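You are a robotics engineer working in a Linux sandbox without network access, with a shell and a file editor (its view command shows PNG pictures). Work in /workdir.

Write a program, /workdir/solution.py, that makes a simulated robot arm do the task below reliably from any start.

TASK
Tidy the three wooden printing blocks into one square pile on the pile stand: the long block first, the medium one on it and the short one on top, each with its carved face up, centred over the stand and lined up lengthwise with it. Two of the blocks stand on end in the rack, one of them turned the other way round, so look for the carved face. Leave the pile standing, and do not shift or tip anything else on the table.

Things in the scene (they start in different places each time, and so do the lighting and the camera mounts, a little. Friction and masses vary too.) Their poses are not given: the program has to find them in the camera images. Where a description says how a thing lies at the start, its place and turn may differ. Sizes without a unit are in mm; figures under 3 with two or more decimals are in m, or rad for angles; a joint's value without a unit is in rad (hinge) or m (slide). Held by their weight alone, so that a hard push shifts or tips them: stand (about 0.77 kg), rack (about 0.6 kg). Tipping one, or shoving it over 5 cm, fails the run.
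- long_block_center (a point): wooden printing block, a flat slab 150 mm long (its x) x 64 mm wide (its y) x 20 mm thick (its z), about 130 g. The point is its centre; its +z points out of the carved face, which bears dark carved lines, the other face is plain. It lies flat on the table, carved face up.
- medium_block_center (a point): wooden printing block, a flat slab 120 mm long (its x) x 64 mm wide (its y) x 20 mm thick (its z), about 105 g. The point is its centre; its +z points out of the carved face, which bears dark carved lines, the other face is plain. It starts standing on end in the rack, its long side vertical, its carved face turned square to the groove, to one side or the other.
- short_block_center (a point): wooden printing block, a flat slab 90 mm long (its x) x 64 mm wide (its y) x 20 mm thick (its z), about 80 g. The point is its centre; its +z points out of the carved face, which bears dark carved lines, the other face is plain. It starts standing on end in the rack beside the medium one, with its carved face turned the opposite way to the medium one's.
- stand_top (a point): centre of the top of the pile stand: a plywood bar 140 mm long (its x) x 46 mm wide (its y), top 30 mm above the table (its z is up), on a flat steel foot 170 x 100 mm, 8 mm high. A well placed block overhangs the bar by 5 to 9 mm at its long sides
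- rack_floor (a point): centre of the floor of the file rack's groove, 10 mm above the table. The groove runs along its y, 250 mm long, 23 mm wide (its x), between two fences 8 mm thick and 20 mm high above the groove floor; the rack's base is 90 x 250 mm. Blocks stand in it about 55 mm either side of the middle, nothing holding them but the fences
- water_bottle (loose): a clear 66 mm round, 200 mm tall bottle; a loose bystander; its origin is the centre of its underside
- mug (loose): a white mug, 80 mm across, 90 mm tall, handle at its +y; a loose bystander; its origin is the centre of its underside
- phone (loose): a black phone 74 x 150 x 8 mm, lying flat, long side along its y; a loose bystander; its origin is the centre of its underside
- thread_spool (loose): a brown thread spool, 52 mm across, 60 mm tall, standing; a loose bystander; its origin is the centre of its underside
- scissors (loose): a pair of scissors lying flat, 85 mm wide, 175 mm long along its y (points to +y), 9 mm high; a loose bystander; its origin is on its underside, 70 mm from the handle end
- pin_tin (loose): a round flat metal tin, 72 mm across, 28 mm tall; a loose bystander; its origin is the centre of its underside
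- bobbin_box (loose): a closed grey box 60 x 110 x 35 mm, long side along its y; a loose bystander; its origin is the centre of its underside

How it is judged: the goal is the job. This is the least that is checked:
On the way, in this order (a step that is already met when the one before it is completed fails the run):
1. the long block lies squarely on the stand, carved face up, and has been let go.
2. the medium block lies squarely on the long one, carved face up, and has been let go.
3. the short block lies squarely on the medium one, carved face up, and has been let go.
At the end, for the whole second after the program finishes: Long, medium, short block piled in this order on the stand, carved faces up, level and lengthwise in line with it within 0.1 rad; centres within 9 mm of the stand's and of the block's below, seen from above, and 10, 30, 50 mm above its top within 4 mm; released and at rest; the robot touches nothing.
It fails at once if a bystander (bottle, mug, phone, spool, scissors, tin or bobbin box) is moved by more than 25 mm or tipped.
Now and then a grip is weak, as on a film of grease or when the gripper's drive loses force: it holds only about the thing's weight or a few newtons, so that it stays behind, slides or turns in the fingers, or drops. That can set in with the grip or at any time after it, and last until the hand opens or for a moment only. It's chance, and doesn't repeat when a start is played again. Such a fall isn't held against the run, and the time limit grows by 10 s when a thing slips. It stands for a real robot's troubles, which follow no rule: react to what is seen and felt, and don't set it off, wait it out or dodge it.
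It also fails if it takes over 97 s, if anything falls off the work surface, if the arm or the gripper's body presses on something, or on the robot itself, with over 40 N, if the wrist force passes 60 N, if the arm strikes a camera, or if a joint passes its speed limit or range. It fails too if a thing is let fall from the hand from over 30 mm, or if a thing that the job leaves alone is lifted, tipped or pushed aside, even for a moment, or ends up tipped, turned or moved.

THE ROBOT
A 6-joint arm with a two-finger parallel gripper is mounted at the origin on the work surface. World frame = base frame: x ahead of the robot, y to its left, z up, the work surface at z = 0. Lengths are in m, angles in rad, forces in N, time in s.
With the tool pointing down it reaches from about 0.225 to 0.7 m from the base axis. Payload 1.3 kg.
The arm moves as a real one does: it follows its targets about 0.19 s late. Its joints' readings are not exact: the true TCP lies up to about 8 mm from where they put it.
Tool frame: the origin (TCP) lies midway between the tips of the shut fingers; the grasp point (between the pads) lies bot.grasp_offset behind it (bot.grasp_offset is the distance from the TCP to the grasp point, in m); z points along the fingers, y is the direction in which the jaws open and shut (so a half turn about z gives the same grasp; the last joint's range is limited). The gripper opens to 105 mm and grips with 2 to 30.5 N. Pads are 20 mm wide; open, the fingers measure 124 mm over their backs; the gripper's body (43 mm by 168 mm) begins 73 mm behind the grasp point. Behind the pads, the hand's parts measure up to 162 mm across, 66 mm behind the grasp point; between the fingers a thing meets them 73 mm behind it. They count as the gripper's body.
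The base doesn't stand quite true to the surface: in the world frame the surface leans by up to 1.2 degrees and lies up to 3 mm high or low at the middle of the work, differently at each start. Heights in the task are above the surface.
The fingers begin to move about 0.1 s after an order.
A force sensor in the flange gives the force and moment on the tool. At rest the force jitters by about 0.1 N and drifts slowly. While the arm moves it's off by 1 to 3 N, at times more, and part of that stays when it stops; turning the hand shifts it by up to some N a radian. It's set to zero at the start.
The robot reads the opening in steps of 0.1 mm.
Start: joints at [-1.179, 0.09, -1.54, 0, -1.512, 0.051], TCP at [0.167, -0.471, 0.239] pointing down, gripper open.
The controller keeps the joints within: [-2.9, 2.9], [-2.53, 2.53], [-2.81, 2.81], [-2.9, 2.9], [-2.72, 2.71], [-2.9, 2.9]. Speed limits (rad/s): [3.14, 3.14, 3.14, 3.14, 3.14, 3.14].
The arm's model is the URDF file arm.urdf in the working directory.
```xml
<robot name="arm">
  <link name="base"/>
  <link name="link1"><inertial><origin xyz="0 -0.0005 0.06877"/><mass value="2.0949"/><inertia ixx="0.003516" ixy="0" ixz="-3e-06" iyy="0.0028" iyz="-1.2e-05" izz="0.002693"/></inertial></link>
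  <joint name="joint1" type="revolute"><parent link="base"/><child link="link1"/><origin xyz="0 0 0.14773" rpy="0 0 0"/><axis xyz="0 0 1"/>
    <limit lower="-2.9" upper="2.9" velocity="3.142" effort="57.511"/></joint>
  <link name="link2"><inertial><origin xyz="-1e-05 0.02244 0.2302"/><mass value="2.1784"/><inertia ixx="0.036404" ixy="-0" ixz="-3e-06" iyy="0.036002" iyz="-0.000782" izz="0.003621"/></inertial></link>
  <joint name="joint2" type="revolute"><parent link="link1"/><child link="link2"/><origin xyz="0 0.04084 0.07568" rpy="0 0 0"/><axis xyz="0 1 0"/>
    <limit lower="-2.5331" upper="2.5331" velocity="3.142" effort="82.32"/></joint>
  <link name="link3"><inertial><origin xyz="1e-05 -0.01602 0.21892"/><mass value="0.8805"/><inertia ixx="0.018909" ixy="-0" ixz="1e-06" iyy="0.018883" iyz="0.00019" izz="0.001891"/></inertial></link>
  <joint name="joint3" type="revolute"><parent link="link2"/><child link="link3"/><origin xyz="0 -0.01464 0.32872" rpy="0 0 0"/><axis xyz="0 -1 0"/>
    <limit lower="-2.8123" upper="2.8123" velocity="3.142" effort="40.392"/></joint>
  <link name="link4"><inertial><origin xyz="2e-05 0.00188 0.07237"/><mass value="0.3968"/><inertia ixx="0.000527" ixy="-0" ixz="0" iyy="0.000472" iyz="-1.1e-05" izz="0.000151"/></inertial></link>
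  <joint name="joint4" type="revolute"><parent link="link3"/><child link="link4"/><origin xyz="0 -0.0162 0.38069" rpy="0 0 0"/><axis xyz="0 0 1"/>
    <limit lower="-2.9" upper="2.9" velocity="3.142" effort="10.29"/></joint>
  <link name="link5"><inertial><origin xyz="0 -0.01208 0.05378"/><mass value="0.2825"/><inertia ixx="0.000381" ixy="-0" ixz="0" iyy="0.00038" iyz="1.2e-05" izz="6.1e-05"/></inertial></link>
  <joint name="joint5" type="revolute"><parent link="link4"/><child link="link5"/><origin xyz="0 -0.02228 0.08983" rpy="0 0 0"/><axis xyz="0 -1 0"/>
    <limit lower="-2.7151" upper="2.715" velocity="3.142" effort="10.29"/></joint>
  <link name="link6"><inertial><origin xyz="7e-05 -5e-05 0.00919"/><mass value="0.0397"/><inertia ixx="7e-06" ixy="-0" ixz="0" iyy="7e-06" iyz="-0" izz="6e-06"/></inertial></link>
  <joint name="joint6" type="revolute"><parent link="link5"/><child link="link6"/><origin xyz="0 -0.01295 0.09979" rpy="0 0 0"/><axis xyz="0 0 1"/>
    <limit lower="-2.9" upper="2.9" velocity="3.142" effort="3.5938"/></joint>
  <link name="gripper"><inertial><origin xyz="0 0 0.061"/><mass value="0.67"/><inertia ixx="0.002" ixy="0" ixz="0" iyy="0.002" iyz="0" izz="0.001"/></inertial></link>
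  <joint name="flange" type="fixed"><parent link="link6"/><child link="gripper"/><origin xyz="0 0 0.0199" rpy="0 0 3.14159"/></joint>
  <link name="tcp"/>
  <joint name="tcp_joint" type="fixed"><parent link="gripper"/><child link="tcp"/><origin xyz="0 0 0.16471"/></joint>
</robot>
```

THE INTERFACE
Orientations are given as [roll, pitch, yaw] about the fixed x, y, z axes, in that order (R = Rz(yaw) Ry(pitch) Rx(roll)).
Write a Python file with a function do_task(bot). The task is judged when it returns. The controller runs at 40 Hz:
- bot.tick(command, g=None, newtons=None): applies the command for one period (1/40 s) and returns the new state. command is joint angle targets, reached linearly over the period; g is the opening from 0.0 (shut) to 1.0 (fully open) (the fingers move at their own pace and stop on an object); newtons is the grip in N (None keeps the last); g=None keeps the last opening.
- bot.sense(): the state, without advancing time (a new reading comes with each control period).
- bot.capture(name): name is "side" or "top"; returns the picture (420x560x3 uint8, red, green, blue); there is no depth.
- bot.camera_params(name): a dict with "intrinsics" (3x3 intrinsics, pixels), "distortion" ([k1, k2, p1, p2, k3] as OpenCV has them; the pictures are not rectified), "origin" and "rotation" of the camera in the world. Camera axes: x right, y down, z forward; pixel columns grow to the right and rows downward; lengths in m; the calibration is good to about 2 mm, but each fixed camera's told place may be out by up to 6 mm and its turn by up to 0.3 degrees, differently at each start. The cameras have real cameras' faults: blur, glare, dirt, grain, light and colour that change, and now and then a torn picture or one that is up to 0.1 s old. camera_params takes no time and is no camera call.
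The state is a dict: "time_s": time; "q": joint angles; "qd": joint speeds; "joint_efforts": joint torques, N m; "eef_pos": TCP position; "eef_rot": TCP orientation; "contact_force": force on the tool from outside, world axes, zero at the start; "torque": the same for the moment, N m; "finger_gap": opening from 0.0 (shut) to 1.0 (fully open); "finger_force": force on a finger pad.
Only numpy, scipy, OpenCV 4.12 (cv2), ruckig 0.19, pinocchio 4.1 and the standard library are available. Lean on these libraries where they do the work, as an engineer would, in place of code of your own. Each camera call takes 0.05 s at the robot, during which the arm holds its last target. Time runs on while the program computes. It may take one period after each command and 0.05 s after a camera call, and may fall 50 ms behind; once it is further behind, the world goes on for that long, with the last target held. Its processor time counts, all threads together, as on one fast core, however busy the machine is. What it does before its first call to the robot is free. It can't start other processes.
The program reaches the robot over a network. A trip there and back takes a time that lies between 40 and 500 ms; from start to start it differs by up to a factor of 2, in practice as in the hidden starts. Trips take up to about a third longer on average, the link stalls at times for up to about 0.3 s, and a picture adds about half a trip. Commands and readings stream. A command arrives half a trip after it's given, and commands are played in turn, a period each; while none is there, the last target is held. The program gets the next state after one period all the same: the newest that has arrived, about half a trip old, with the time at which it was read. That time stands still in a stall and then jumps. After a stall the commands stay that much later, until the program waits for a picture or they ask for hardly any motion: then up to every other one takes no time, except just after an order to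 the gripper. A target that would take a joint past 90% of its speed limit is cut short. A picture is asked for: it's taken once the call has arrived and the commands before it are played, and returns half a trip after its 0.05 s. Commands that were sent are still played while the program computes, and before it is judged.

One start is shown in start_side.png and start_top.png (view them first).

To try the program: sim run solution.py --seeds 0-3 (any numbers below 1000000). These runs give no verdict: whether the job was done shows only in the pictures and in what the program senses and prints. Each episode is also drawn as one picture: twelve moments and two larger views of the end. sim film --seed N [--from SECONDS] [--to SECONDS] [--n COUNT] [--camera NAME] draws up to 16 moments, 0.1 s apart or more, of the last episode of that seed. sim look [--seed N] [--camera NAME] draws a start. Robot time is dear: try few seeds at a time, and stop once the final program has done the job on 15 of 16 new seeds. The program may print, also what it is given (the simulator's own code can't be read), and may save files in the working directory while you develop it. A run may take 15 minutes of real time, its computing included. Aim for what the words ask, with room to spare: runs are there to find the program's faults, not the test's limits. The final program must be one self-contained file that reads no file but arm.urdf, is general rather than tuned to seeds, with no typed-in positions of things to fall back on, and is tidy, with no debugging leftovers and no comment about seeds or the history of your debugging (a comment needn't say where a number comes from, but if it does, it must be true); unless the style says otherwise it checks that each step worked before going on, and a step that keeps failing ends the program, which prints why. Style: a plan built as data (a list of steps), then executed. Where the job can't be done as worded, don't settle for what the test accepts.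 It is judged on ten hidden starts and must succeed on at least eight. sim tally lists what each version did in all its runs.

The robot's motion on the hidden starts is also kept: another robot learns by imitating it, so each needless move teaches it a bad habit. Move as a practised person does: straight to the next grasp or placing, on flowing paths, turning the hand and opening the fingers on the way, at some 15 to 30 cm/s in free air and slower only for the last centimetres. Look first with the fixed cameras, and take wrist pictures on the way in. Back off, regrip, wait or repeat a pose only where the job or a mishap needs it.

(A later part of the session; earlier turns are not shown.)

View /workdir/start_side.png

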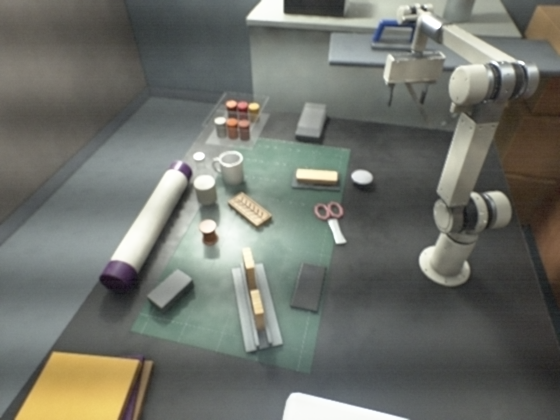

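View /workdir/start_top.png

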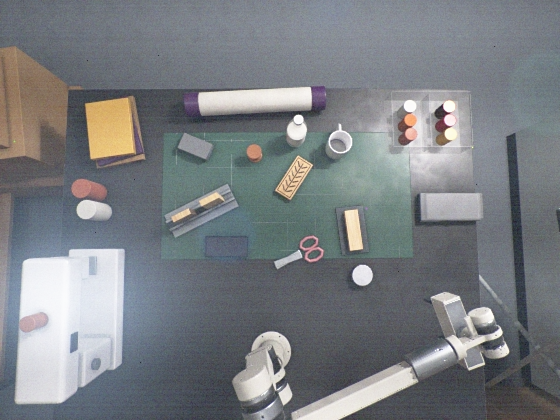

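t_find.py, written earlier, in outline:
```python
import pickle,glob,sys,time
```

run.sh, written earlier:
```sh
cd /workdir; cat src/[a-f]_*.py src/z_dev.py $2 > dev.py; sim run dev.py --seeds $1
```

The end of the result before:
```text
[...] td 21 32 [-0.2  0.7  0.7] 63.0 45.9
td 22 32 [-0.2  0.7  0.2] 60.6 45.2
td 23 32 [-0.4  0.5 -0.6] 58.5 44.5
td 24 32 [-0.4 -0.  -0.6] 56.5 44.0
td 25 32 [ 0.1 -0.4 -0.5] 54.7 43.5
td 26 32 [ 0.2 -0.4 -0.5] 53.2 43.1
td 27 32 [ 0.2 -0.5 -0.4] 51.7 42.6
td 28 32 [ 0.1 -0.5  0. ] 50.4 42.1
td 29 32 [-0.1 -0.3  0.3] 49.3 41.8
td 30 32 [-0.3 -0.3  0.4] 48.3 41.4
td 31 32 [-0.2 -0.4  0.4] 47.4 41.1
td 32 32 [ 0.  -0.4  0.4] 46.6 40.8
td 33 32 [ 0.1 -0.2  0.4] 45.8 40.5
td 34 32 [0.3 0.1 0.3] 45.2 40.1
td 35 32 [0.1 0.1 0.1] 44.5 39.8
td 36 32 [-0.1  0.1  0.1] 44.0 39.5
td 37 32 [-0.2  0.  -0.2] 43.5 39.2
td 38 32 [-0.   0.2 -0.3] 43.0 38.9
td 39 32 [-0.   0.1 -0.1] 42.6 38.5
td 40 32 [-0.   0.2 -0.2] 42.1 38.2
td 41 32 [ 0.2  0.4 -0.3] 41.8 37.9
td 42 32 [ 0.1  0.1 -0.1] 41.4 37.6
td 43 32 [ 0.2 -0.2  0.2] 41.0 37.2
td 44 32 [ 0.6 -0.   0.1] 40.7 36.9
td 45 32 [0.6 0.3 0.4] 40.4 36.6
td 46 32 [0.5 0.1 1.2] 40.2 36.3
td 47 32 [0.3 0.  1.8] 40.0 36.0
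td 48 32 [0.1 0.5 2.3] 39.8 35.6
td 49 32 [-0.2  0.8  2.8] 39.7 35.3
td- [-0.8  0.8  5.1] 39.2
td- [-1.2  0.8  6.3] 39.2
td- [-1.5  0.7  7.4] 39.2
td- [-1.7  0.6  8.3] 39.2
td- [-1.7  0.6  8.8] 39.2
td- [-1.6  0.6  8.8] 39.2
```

```bash
cd /workdir; sed -i "s/^def trace(\*a): .*/import re\ndef trace(*a): print('      ',re.sub(r'np.float\\\\d+\\\\((-?\\\\d+\\\\.\\\\d{0,3})\\\\d*\\\\)',r'\\\\1',' '.join(map(str,a))))/" src/z_dev.py; sh run.sh 0-1
```

```text
seed 0: ran (26.07 s, 1.1 s of it while the program computed)
  peaks (forces smoothed over 0.04 s; joint_speed as a share of its limit): {'wrist_N': 8.98, 'joint_speed': 0.64}
  printed:
           survey {'hand': 0.9, 'stand': 0.91, 'rack': 0.91, 'long': 0.78, 'medium': 0.68, 'short': 0.75} [('top', 1.0, 54.730, 28.438, -0.202, -0.860), ('side', -1.0, 24.251, 15.754, 0.017, -0.207)]
    [  0.8 s] pick long
           grasp pile [-0. -0. -1.] [-0.55  0.48 -1.6   0.01 -1.07 -0.3 ]
           look {'hand': 0.88, 'stand': 0.9, 'rack': 0.91, 'medium': 0.68, 'short': 0.73} play [ 0.1  0.3 -0.3  0.4 -0.5  0.7]
           grip 63.8 27.997652292251587 [-0.2  0.   1.3]
    [  4.1 s] place long
           hover pile [-0.28  0.35 -1.59  0.01 -1.2   0.16]
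           in_hand long 0.003 [ 0.001 -0.     0.003  0.     0.001  0.   ] [-0.   0.4]
           look {'hand': 0.87, 'stand': 0.75, 'rack': 0.91, 'long': 0.74, 'medium': 0.68, 'short': 0.75} play [ 0.4 -0.  -0.2 -0.1 -0.7  0.5]
           moved [-0.0002  0.      0.0019  0.0001  0.001  -0.0002] {1: (0.040, 87.447), -1: (0.0, 0.0)}
           landed True 1.3 [-0.001  -0.0001  0.0013 -0.0003  0.0026 -0.0002]
           look {'hand': 0.92, 'stand': 0.83, 'rack': 0.91, 'long': 0.55, 'medium': 0.68, 'short': 0.73} play [ 0.4 -0.  -0.2  0.1 -1.   0.7]
           put [-0.0001 -0.0008  0.04  ] 0.002
    [  8.2 s] pick medium
           grasp pile [-0.94 -0.   -0.34] [ 0.28  0.72 -1.16 -0.06 -1.6  -0.19]
           look {'hand': 0.79, 'stand': 0.8, 'rack': 0.86, 'long': 0.73, 'short': 0.64} play [ 0.5  0.1 -0.4  0.2 -0.6 -0.5]
           grip 63.8 27.983605563640594 [-0.4  0.5 -0.1]
    [ 11.1 s] place medium
           hover pile [-0.15 -0.07 -2.43  0.59  0.5  -0.42]
           in_hand medium 0.001 [ 0.001 -0.     0.005  0.    -0.085 -0.   ] [0.   0.35]
           look {'hand': 0.88, 'stand': 0.89, 'rack': 0.92, 'long': 0.52, 'medium': 0.86, 'short': 0.68} play [-0.5  0.  -0.7  0.2  0.9 -1.3]
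           moved [ 0.0014 -0.     -0.0003  0.0001 -0.0024 -0.0001] {1: (0.114, 360.996), -1: (0.0, 0.0)}
           landed True -0.7 [-0.002  -0.0003 -0.0007  0.0003  0.0069 -0.    ]
           look {'hand': 0.95, 'stand': 0.79, 'rack': 0.92, 'long': 0.73, 'medium': 0.88, 'short': 0.7} play [-0.5  0.  -0.7  0.2  1.2 -2.2]
           put [-0.0014 -0.0001  0.06  ] 0.004
    [ 16.2 s] pick short
           grasp pile [-0.5  -0.   -0.87] [ 0.4  -0.01 -2.46 -0.21  0.36  0.16]
           look {'hand': 0.86, 'stand': 0.84, 'rack': 0.88, 'long': 0.67, 'medium': 0.81} play [-0.1  0.1 -0.4  0.2  0.2 -0.4]
           grip 63.8 27.99584001302719 [-0.2 -0.3  0. ]
    [ 19.4 s] place short
           hover pile [-0.23 -0.05 -2.04 -0.16 -0.65 -2.82]
           in_hand short 0.001 [-0.    -0.    -0.002  0.     0.015 -0.   ] [0.  0.3]
           look {'hand': 0.82, 'stand': 0.84, 'rack': 0.92, 'long': 0.45, 'medium': 0.55, 'short': 0.76} play [ 0.2  0.5  0.   1.  -0.3  0.8]
           moved [-0.0003  0.      0.0009 -0.0001  0.0039 -0.0001] {1: (0.117, 154.726), -1: (0.0, 0.0)}
           landed True 1.1 [-0.0018 -0.0003  0.0011 -0.0001  0.0053  0.0009]
           look {'hand': 0.82, 'stand': 0.84, 'rack': 0.92, 'long': 0.61, 'medium': 0.77, 'short': 0.87} play [ 0.1  0.5  0.1  1.  -0.3  1.2]
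           put [-0.0026 -0.      0.08  ] 0.003
    [ 24.4 s] finish 
           look {'hand': 0.84, 'stand': 0.86, 'rack': 0.92, 'long': 0.61, 'medium': 0.77, 'short': 0.9} play [ 0.1  0.4  0.2  1.1 -0.3  1.5]
           final long [-0.0008 -0.0001  0.0399] 0.002
           final medium [-0.0017 -0.      0.06  ] 0.006
           final short [-0.0025  0.0001  0.08  ] 0.004
    [ 24.6 s] the pile is complete
    /workdir/runs/r_218637177.pkl
seed 1: ran (26.64 s, 1.06 s of it while the program computed)
  peaks (forces smoothed over 0.04 s; joint_speed as a share of its limit): {'wrist_N': 8.35, 'joint_speed': 0.54}
  printed:
           survey {'hand': 0.87, 'stand': 0.82, 'rack': 0.91, 'long': 0.85, 'medium': 0.87, 'short': 0.85} [('top', 1.0, 36.780, 19.206, -0.084, -1.182), ('side', -1.0, 30.529, 20.409, 0.208, 0.370)]
    [  1.0 s] pick long
           grasp pile [-0. -0. -1.] [-0.58  0.5  -1.55 -0.01 -1.09 -0.58]
           look {'hand': 0.61, 'stand': 0.8, 'rack': 0.91, 'medium': 0.9, 'short': 0.82} play [ 0.3 -0.3 -0.  -0.3 -0.4  0.5]
           grip 63.8 27.99621820449829 [-0.3  0.1  0.7]
    [  4.3 s] place long
           hover pile [-0.23  0.36 -1.58 -0.   -1.21  0.09]
           in_hand long 0.0 [-0.001 -0.     0.     0.     0.003 -0.   ] [-0.    0.42]
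           look {'hand': 0.95, 'stand': 0.61, 'rack': 0.91, 'long': 0.9, 'medium': 0.92, 'short': 0.82} play [ 0.3 -0.2 -0.1 -0.3 -0.4  1. ]
           moved [ 0.001   0.     -0.0008 -0.0002  0.0132 -0.    ] {1: (0.043, 90.199), -1: (0.0, 0.0)}
           landed True -0.4 [ 0.001   0.0005 -0.0004  0.0003 -0.0027  0.0005]
           look {'hand': 0.95, 'stand': 0.61, 'rack': 0.91, 'long': 0.61, 'medium': 0.92, 'short': 0.88} play [ 0.3 -0.3 -0.2 -0.3 -0.6  1.1]
           put [-0.0014 -0.0014  0.04  ] -0.004
    [  8.9 s] pick medium
           grasp pile [-0.94 -0.   -0.34] [ 0.23  0.57 -1.38 -0.06 -1.54 -0.17]
           look {'hand': 0.91, 'stand': 0.54, 'rack': 0.86, 'long': 0.8, 'short': 0.75} play [ 0.6 -0.2 -0.3 -0.1 -0.9  0.3]
           grip 63.8 27.997520864009857 [0.6 0.1 0.1]
    [ 11.7 s] place medium
           hover pile [-0.16 -0.06 -2.44  0.34  0.47 -0.25]
           in_hand medium 0.005 [ 0.002  0.     0.007  0.    -0.03  -0.   ] [0.01 0.35]
           look {'hand': 0.92, 'stand': 0.7, 'rack': 0.81, 'long': 0.71, 'medium': 0.91, 'short': 0.73} play [-0.   0.  -0.9 -0.4  0.7 -1.1]
           moved [ 0.0009  0.     -0.0002  0.0002  0.0009 -0.0001] {1: (0.099, 346.020), -1: (0.0, 0.0)}
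           landed True -1.3 [-0.0021 -0.0002 -0.0013 -0.0009  0.0069 -0.0004]
           look {'hand': 0.97, 'stand': 0.78, 'rack': 0.91, 'long': 0.69, 'medium': 0.9, 'short': 0.77} play [ 0.  -0.1 -0.9 -0.8  1.  -1.8]
           put [-0.0027 -0.0009  0.06  ] 0.001
    [ 17.0 s] pick short
           grasp pile [-0.87 -0.   -0.5 ] [ 0.41 -0.13 -2.28  0.   -0.49  0.  ]
           look {'hand': 0.84, 'stand': 0.46, 'rack': 0.85, 'long': 0.71, 'medium': 0.85} play [ 0.3  0.1 -0.5 -0.1 -0.2  0.1]
           grip 63.8 27.98940807580948 [-0.9  0.2  0.6]
    [ 20.1 s] place short
           hover pile [-0.23 -0.18 -2.32  1.22  0.08  1.96]
           in_hand short 0.006 [-0.001  0.     0.006  0.    -0.065 -0.   ] [0.01 0.31]
           look {'hand': 0.84, 'stand': 0.59, 'rack': 0.91, 'long': 0.76, 'medium': 0.85, 'short': 0.91} play [ 0.5  0.1 -0.7  0.5 -1.2 -1.1]
           moved [-0.0006  0.0001  0.0014  0.0001  0.0094 -0.    ] {1: (0.100, 244.039), -1: (0.0, 0.0)}
           landed True -0.7 [-0.002   0.0002 -0.0007  0.0014  0.0064 -0.0005]
           look {'hand': 0.91, 'stand': 0.64, 'rack': 0.91, 'long': 0.69, 'medium': 0.86, 'short': 0.93} play [ 0.5  0.1 -0.8  0.7 -1.7 -1.7]
           put [-0.0039 -0.0002  0.08  ] -0.001
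    [ 25.2 s] finish 
    Traceback (most recent call last):
      File "/workdir/dev.py", line 1467, in do_task
        try:_do(spy)
            ~~~^^^^^
      File "/workdir/dev.py", line 1445, in do_task
        job.run()
        ~~~~~~~^^
      File "/workdir/dev.py", line 1392, in run
        plan.extendleft(reversed(getattr(self, step.action)(step) or []))
                                 ~~~~~~~~~~~~~~~~~~~~~~~~~~^^^^^^
      File "/workdir/dev.py", line 1373, in finish
        self.travel(planner.shifted(way[-1], (way_back := (0, 0, 0.06)))[-1:])
                    ~~~~~~~~~~~~~~~~~~~~~~~~~~~~~~~~~~~~~~~~~~~~~~~~~~~~^^^^^
    TypeError: 'NoneType' object is not subscriptable
    
    /workdir/runs/r_218637802.pkl
seed 0 drawn, picture: /workdir/pics/film_21_0.png
seed 1 drawn, picture: /workdir/pics/film_21_1.png
2 run
```

View /workdir/pics/film_21_0.png

```bash
cd /workdir; cat > view.py <<'E'
import pickle,glob,sys
from t_find import *
exec(open('src/d_search.py').read())
def trace(*a):print(*a)
def load(f):
    d=pickle.load(open(f,'rb'));sc=Scene(Arm());cams=[Camera(n,d['cam'][n],sc) for n in CAMERAS];k=d['kept'][0];sc.q=k['state']['q']
    ims=imgs(k);survey(sc,cams,ims);return d,sc,cams,WoodFinder(sc,cams,ims)
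def imgs(k):return {n:prepare(s) for n,s in zip(CAMERAS,zip(*k['shots']))}
def restore(sc,k):
    sc.q=k['state']['q'];sc.offset=k['offset'].copy();sc.cov=k['cov'].copy();sc.frames['hand'].plain_boxes=finger_boxes(k['state']['finger_gap']*MAX_GAP)
    for n,(p,T) in k['frames'].items():sc.frames[n].parent=p;sc.frames[n].local=pin.SE3(T)
def crop(cam,img,z=4,half=40,c=None,dots=True):
    e=Edges(cam,img,list(cam.scene.frames));c=cam.project(cam.scene.world('hand').translation if c is None else c).astype(int)
    im=cv2.copyMakeBorder(img.clip(0,255).astype(np.uint8),half,half,half,half,0)[c[1]:c[1]+2*half,c[0]:c[0]+2*half,::-1]
    im=cv2.resize(im,None,fx=z,fy=z,interpolation=cv2.INTER_CUBIC)
    for p in e.pixels if dots else []:cv2.circle(im,tuple(((p-c+half+.5)*z).astype(int)),1,(0,0,255),-1)
    return im
def grid(t,n):
    t=t+[0*t[0]]*(-len(t)%n);return np.vstack([np.hstack(t[i:i+n]) for i in range(0,len(t),n)])
if __name__=='__main__':
    d,sc,cams,F=load(glob.glob('runs/*%s*'%sys.argv[1])[0]);t=[];half=int(sys.argv[2]) if len(sys.argv)>2 else 40
    for k in d['kept'][1:]:
        restore(sc,k);ims=imgs(k)
        for c in cams:
            im=crop(c,ims[c.name],160//half,half);cv2.putText(im,'%.1f'%k['t'],(3,14),0,.5,(0,255,255));t.append(im)
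    cv2.imwrite('pics/v.png',grid(t,6))
E
python3 view.py 218637177
```

View /workdir/pics/v.png

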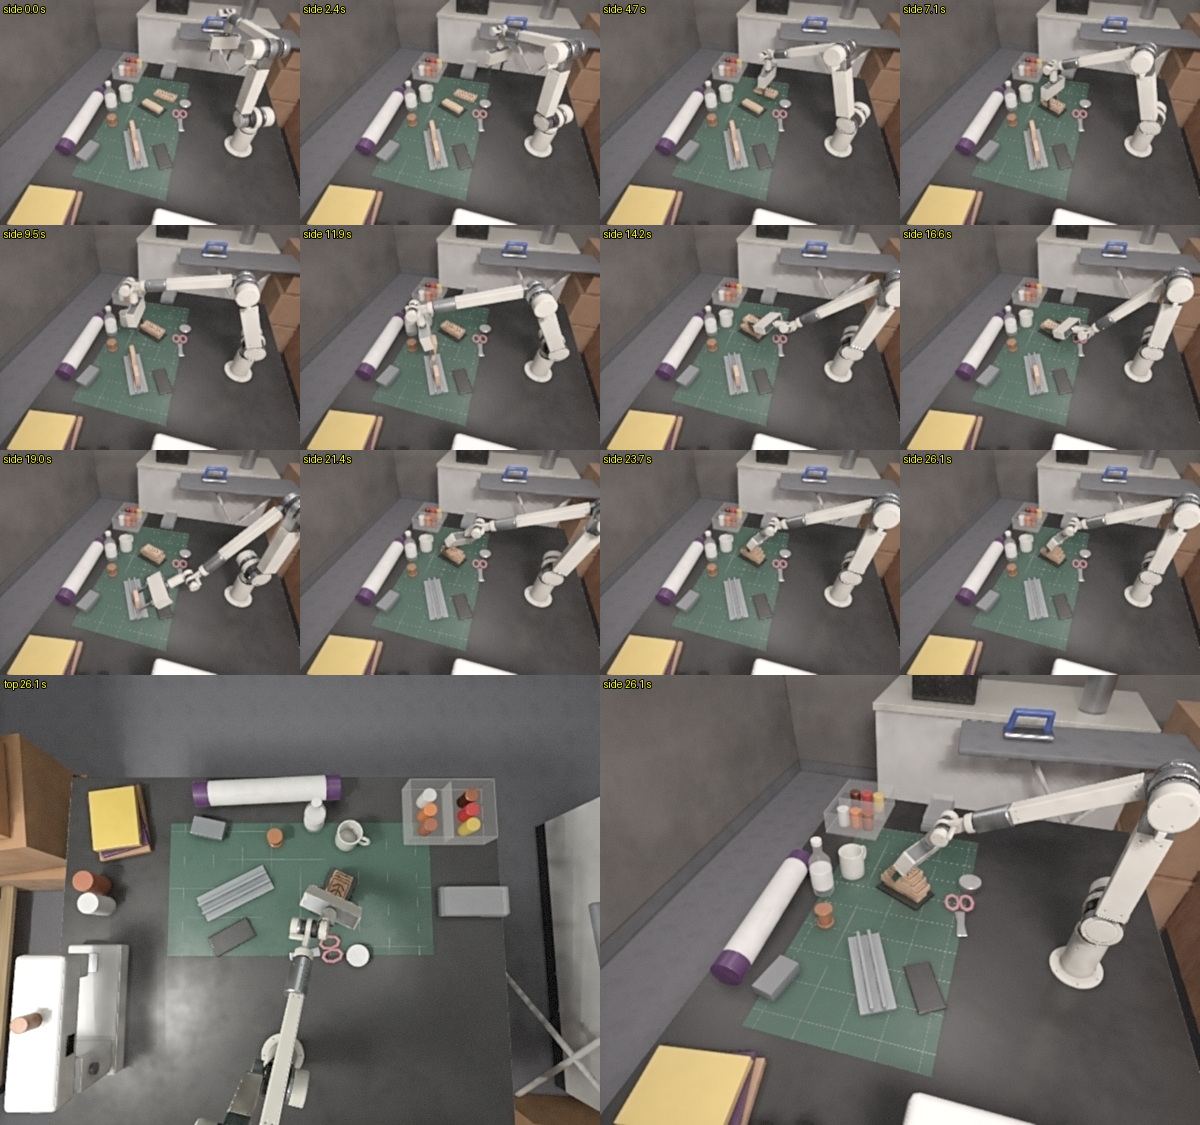

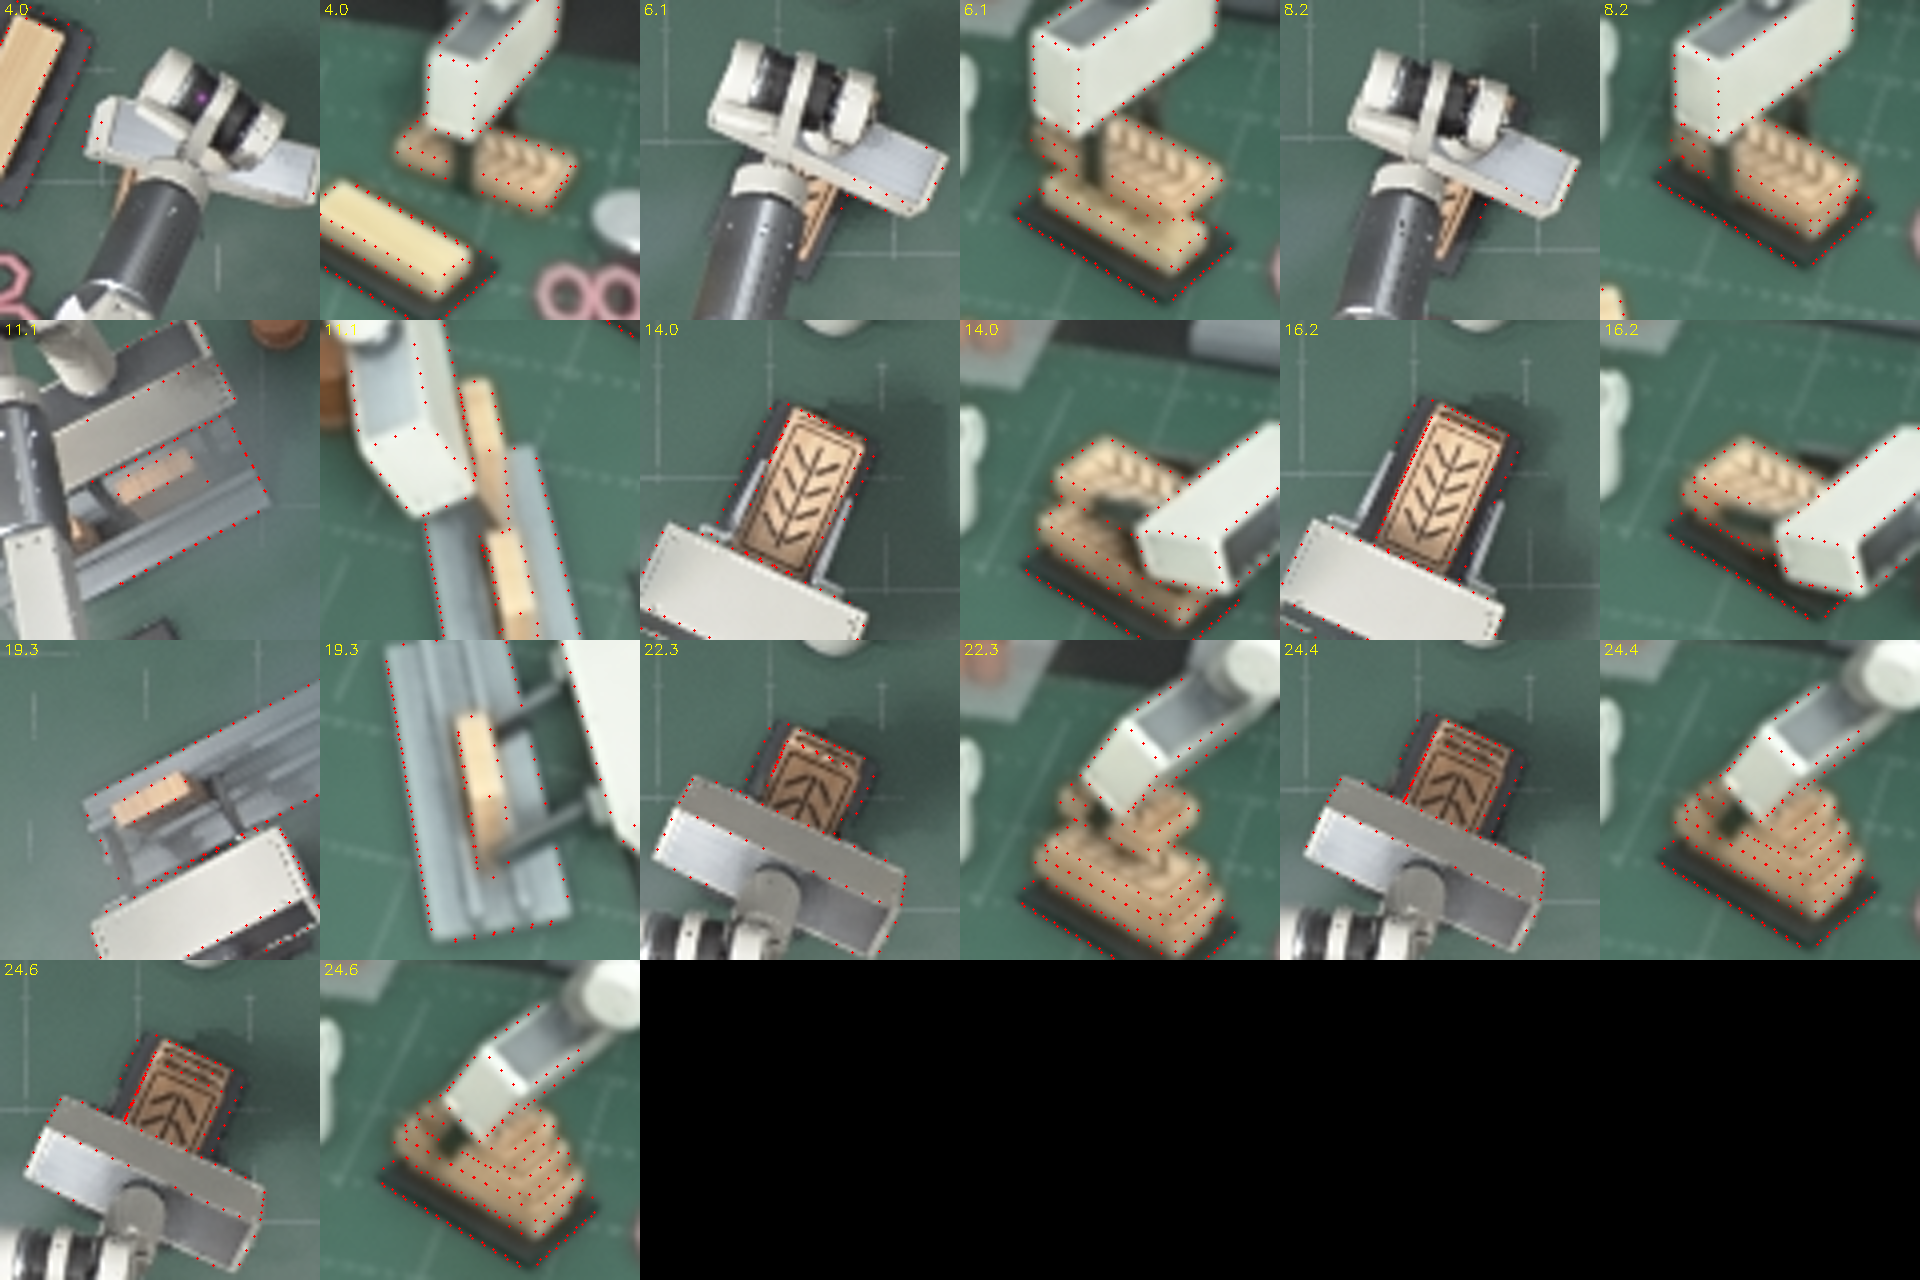

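```bash
cd /workdir; cat > an2.py <<'E'
from view import *
d=pickle.load(open(glob.glob('runs/*%s*'%sys.argv[1])[0],'rb'));A=Arm()
for i,(c,g,s) in enumerate(d['log']):
    if float(sys.argv[2])<s['time_s']<float(sys.argv[3]) and i%2==0:print('%.2f'%s['time_s'],A.fk(c).translation*1e3,s['eef_pos']*1e3,(s['q']-c)*1e3,s['contact_force'].round(1),round(g,2),round(s['finger_gap']*105,1),round(s['finger_force'],1))
E
python3 an2.py 218637177 13.3 16.8
```

```text
13.32 [ 532.17 -174.06  107.05] [ 534.97 -173.87  113.46] [ -6.19 -15.75   4.9   -8.2  -23.61   1.42] [-0.9 -2.6 -4.7] 0.0 63.8 28.0
13.36 [ 532.17 -174.06  107.05] [ 534.69 -174.54  113.35] [ -5.19 -13.03   4.5   -5.67 -16.16   1.03] [-1.1 -2.  -4.6] 0.0 63.8 28.0
13.41 [ 532.17 -174.06  107.05] [ 534.28 -174.87  112.67] [ -4.1  -10.25   3.81  -3.63 -10.34   0.72] [-1.2 -2.  -4.7] 0.0 63.8 28.0
13.47 [ 532.17 -174.06  107.05] [ 533.74 -174.9   111.5 ] [-3.02 -7.56  2.83 -2.18 -6.24  0.49] [-1.5 -1.6 -4.7] 0.0 63.8 28.0
13.52 [ 532.17 -174.06  107.05] [ 533.36 -174.79  110.54] [-2.27 -5.7   2.14 -1.44 -4.11  0.37] [-1.4 -1.4 -4.4] 0.0 63.8 28.0
13.57 [ 532.17 -174.06  107.05] [ 533.03 -174.62  109.66] [-1.65 -4.24  1.51 -0.96 -2.75  0.26] [-1.4 -1.8 -4.8] 0.0 63.8 28.0
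13.62 [ 532.17 -174.06  107.05] [ 532.8  -174.5   108.99] [-1.21 -3.11  1.1  -0.65 -1.87  0.22] [-1.  -2.  -4.9] 0.0 63.8 28.0
13.67 [ 532.17 -174.06  107.05] [ 532.64 -174.38  108.49] [-0.86 -2.25  0.83 -0.46 -1.3   0.12] [-0.7 -2.2 -4.8] 0.0 63.8 28.0
14.07 [ 532.18 -174.06  106.93] [ 532.23 -174.03  107.13] [-0.   -0.56  0.06  0.35 -0.49 -0.46] [-0.8 -2.  -4.6] 0.0 63.8 28.0
14.13 [ 532.27 -174.09  105.93] [ 532.22 -174.03  107.13] [-0.12 -4.45 -0.25  3.7  -3.43 -4.47] [-0.8 -2.  -4.7] 0.0 63.8 28.0
14.18 [ 532.53 -174.16  102.95] [ 532.2  -174.04  107.1 ] [ -0.55 -16.    -1.21  13.38 -12.28 -16.27] [-0.8 -2.1 -4.5] 0.0 63.8 28.0
14.22 [ 532.97 -174.27   97.96] [ 532.2  -174.05  107.07] [ -1.14 -35.4   -2.95  29.08 -27.02 -35.41] [-0.9 -1.7 -4.5] 0.0 63.8 28.0
14.28 [ 533.46 -174.35   92.32] [ 532.14 -174.2   106.71] [ -1.7  -56.21  -5.13  45.72 -42.33 -55.64] [-1.1 -2.1 -4.4] 0.0 63.8 28.0
14.33 [ 533.89 -174.42   87.38] [ 532.21 -174.27  105.72] [ -2.03 -71.58  -7.33  55.26 -53.02 -67.32] [-0.9 -2.1 -4. ] 0.0 63.8 28.0
14.38 [ 534.24 -174.48   83.34] [ 532.19 -174.29  103.26] [ -2.03 -78.91  -9.38  57.93 -57.66 -71.05] [-0.8 -2.8 -4. ] 0.0 63.8 28.0
14.43 [ 534.52 -174.53   80.04] [ 532.01 -174.29   99.91] [ -1.92 -81.17 -11.19  57.52 -59.12 -70.88] [-1.1 -2.3 -4.5] 0.0 63.8 28.0
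14.48 [ 534.76 -174.57   77.31] [ 531.45 -174.28   93.78] [ -1.63 -73.25 -12.81  50.55 -53.74 -62.62] [-1.1 -1.9 -4.1] 0.0 63.8 28.0
14.53 [ 534.95 -174.61   75.12] [ 531.05 -174.24   89.23] [ -1.41 -67.85 -13.89  46.13 -50.34 -57.25] [-1.  -1.9 -4.3] 0.0 63.8 28.0
14.57 [ 535.1  -174.63   73.34] [ 530.94 -174.25   84.47] [ -1.15 -58.62 -13.85  39.39 -44.02 -49.05] [-1.  -2.4 -4.6] 0.0 63.8 28.0
14.63 [ 535.22 -174.66   71.93] [ 531.24 -174.29   80.07] [ -0.88 -47.16 -12.62  31.25 -35.83 -39.04] [-1.1 -2.6 -5.2] 0.0 63.8 28.0
14.68 [ 535.32 -174.67   70.83] [ 531.75 -174.34   77.72] [ -0.74 -40.91 -11.27  26.73 -31.28 -33.57] [-0.9 -1.8 -5.2] 0.0 63.8 28.0
14.73 [ 535.37 -174.68   69.89] [ 532.63 -174.45   75.3 ] [ -0.59 -32.01  -8.78  20.59 -24.67 -25.97] [-1.1 -2.2 -4.6] 0.0 63.8 28.0
14.78 [ 535.39 -174.69   69.04] [ 533.25 -174.5    73.99] [ -0.5  -27.89  -7.22  17.54 -21.63 -22.25] [-0.7 -2.1 -4.4] 0.0 63.8 28.0
14.83 [ 535.4  -174.7    68.38] [ 533.94 -174.57   72.47] [ -0.42 -21.9   -5.26  13.47 -17.19 -17.09] [-1.4 -2.2 -4.8] 0.0 63.8 28.0
14.88 [ 535.41 -174.71   67.74] [ 534.39 -174.6    71.43] [ -0.38 -18.56  -4.06  11.01 -14.63 -14.08] [-1.1 -2.6 -4.9] 0.0 63.8 28.0
14.93 [ 535.41 -174.71   67.1 ] [ 534.72 -174.64   70.53] [ -0.36 -16.21  -3.18   9.32 -12.82 -11.91] [-0.9 -2.3 -4.8] 0.0 63.8 28.0
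14.98 [ 535.41 -174.71   66.45] [ 534.93 -174.68   69.72] [ -0.38 -14.65  -2.63   8.17 -11.54 -10.43] [-1.3 -2.  -4.8] 0.0 63.8 28.0
15.03 [ 535.41 -174.71   65.81] [ 535.11 -174.66   69.02] [ -0.31 -13.75  -2.24   7.43 -10.78  -9.52] [-1.1 -2.3 -4.5] 0.0 63.8 28.0
15.08 [ 535.42 -174.71   65.17] [ 535.21 -174.71   68.35] [ -0.38 -13.17  -1.99   6.93 -10.3   -8.95] [-1.4 -1.8 -4.4] 0.0 63.8 28.0
15.13 [ 535.42 -174.71   64.53] [ 535.29 -174.7    67.74] [ -0.33 -12.9   -1.84   6.66  -9.98  -8.56] [-1.5 -2.  -4.4] 0.0 63.8 28.0
15.18 [ 535.42 -174.71   63.89] [ 535.35 -174.72   67.11] [ -0.34 -12.68  -1.7    6.51  -9.78  -8.36] [-1.3 -1.9 -4.4] 0.0 63.8 28.0
15.22 [ 535.42 -174.7    63.24] [ 535.38 -174.74   66.59] [ -0.38 -13.01  -1.69   6.62 -10.02  -8.52] [-1.2 -2.1 -4.1] 0.0 63.8 28.0
15.28 [ 535.42 -174.69   62.6 ] [ 535.61 -174.81   66.35] [ -0.37 -13.06  -1.36   6.4   -9.28  -8.74] [-1.4 -2.3 -2.8] 0.0 63.8 28.0
15.32 [ 535.41 -174.68   61.96] [ 536.01 -174.93   66.35] [ -0.42 -13.35  -0.69   6.29  -8.79  -8.86] [-2.  -2.1 -2. ] 0.0 63.8 28.0
15.38 [ 535.61 -174.78   64.15] [ 536.47 -175.04   66.33] [-0.15 -3.49  1.08  1.16 -0.97 -2.26] [-2.5 -2.4 -0.8] 0.0 63.8 28.0
15.43 [ 535.79 -174.86   66.34] [ 536.88 -175.11   66.34] [ 0.12  5.89  2.65 -3.79  6.43  4.11] [-2.6 -2.   0.6] 0.0 63.8 28.0
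15.47 [ 535.79 -174.86   66.34] [ 537.2  -175.22   66.35] [ 0.12  7.61  3.45 -4.81  8.32  5.23] [-3.  -2.1  1.7] 0.0 63.8 28.0
15.53 [ 535.79 -174.86   66.34] [ 537.32 -175.25   66.33] [ 0.11  8.17  3.81 -5.01  8.66  5.43] [-3.  -2.2  1.2] 0.0 63.8 28.0
15.58 [ 535.79 -174.86   66.34] [ 537.35 -175.25   66.36] [ 0.11  8.15  3.85 -5.02  8.65  5.4 ] [-3.  -2.2  1.5] 0.86 63.8 28.0
15.63 [ 535.79 -174.86   66.34] [ 537.36 -175.2    66.31] [ 0.17  8.08  3.95 -4.74  8.18  4.34] [-3.  -1.6  2.7] 0.86 63.8 28.0
15.68 [ 535.79 -174.86   66.34] [ 537.36 -175.22   66.31] [ 0.12  7.66  4.1  -4.06  7.11  3.49] [-1.6 -2.3  1.7] 0.86 63.8 28.0
15.72 [ 535.79 -174.86   66.34] [ 537.35 -175.19   66.24] [ 0.09  7.28  4.21 -3.48  5.95  3.11] [ 0.1 -3.  -1. ] 0.86 64.0 1.2
15.78 [ 535.79 -174.86   66.34] [ 536.5  -174.83   64.49] [ 0.1   7.44  3.23 -1.98  1.82  3.16] [-1.8 -1.7 -5.3] 0.86 70.0 0.0
15.82 [ 535.79 -174.86   66.34] [ 536.58 -174.84   64.65] [ 0.14  7.19  3.37 -1.73  1.69  2.47] [-1.4 -2.  -4.3] 0.86 79.6 0.0
15.88 [ 535.79 -174.86   66.34] [ 536.71 -174.86   64.97] [ 0.16  6.54  3.58 -1.28  1.22  1.88] [-1.  -2.1 -3.6] 0.86 86.4 0.0
16.37 [ 535.79 -174.85   66.35] [ 535.96 -174.8    66.4 ] [ 0.13  0.35  0.39 -0.12  0.13  0.24] [-1.1 -2.  -3.8] 0.86 89.9 0.0
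16.42 [ 535.61 -174.78   66.63] [ 535.94 -174.8    66.42] [-0.02  1.82  0.97 -0.96  0.91  1.09] [-1.1 -2.3 -3.9] 0.86 89.9 0.0
16.46 [ 534.88 -174.46   67.82] [ 535.91 -174.78   66.4 ] [-0.59  8.56  3.74 -4.49  4.2   4.76] [-1.  -2.1 -3.9] 0.86 89.9 0.0
16.51 [ 533.26 -173.72   70.4 ] [ 535.89 -174.8    66.42] [ -1.93  23.28   9.9  -12.11  11.41  12.86] [-1.1 -1.8 -4.1] 0.86 89.9 0.0
16.56 [ 530.69 -172.56   74.45] [ 535.79 -174.78   66.42] [ -3.95  46.46  19.35 -24.47  22.71  25.94] [-1.1 -2.  -4.1] 0.86 89.9 0.0
16.62 [ 527.34 -171.04   79.73] [ 535.35 -174.78   66.68] [ -6.59  75.15  30.62 -40.43  36.68  43.01] [-1.  -2.2 -4.2] 0.86 89.9 0.0
16.67 [ 523.14 -169.16   86.33] [ 534.51 -174.54   67.51] [ -9.34 108.82  43.   -61.18  53.42  65.25] [-0.9 -1.8 -4.1] 0.86 89.9 0.0
16.72 [ 518.22 -166.79   94.19] [ 533.05 -174.     69.26] [-11.8  145.05  55.82 -83.36  71.02  89.78] [-0.9 -1.4 -4.6] 0.86 89.9 0.0
16.77 [ 513.77 -163.2   102.5 ] [ 530.94 -173.15   72.17] [-13.47 175.4   68.06 -88.1   82.91  98.63] [-1.  -2.4 -4.6] 0.86 89.9 0.0
```

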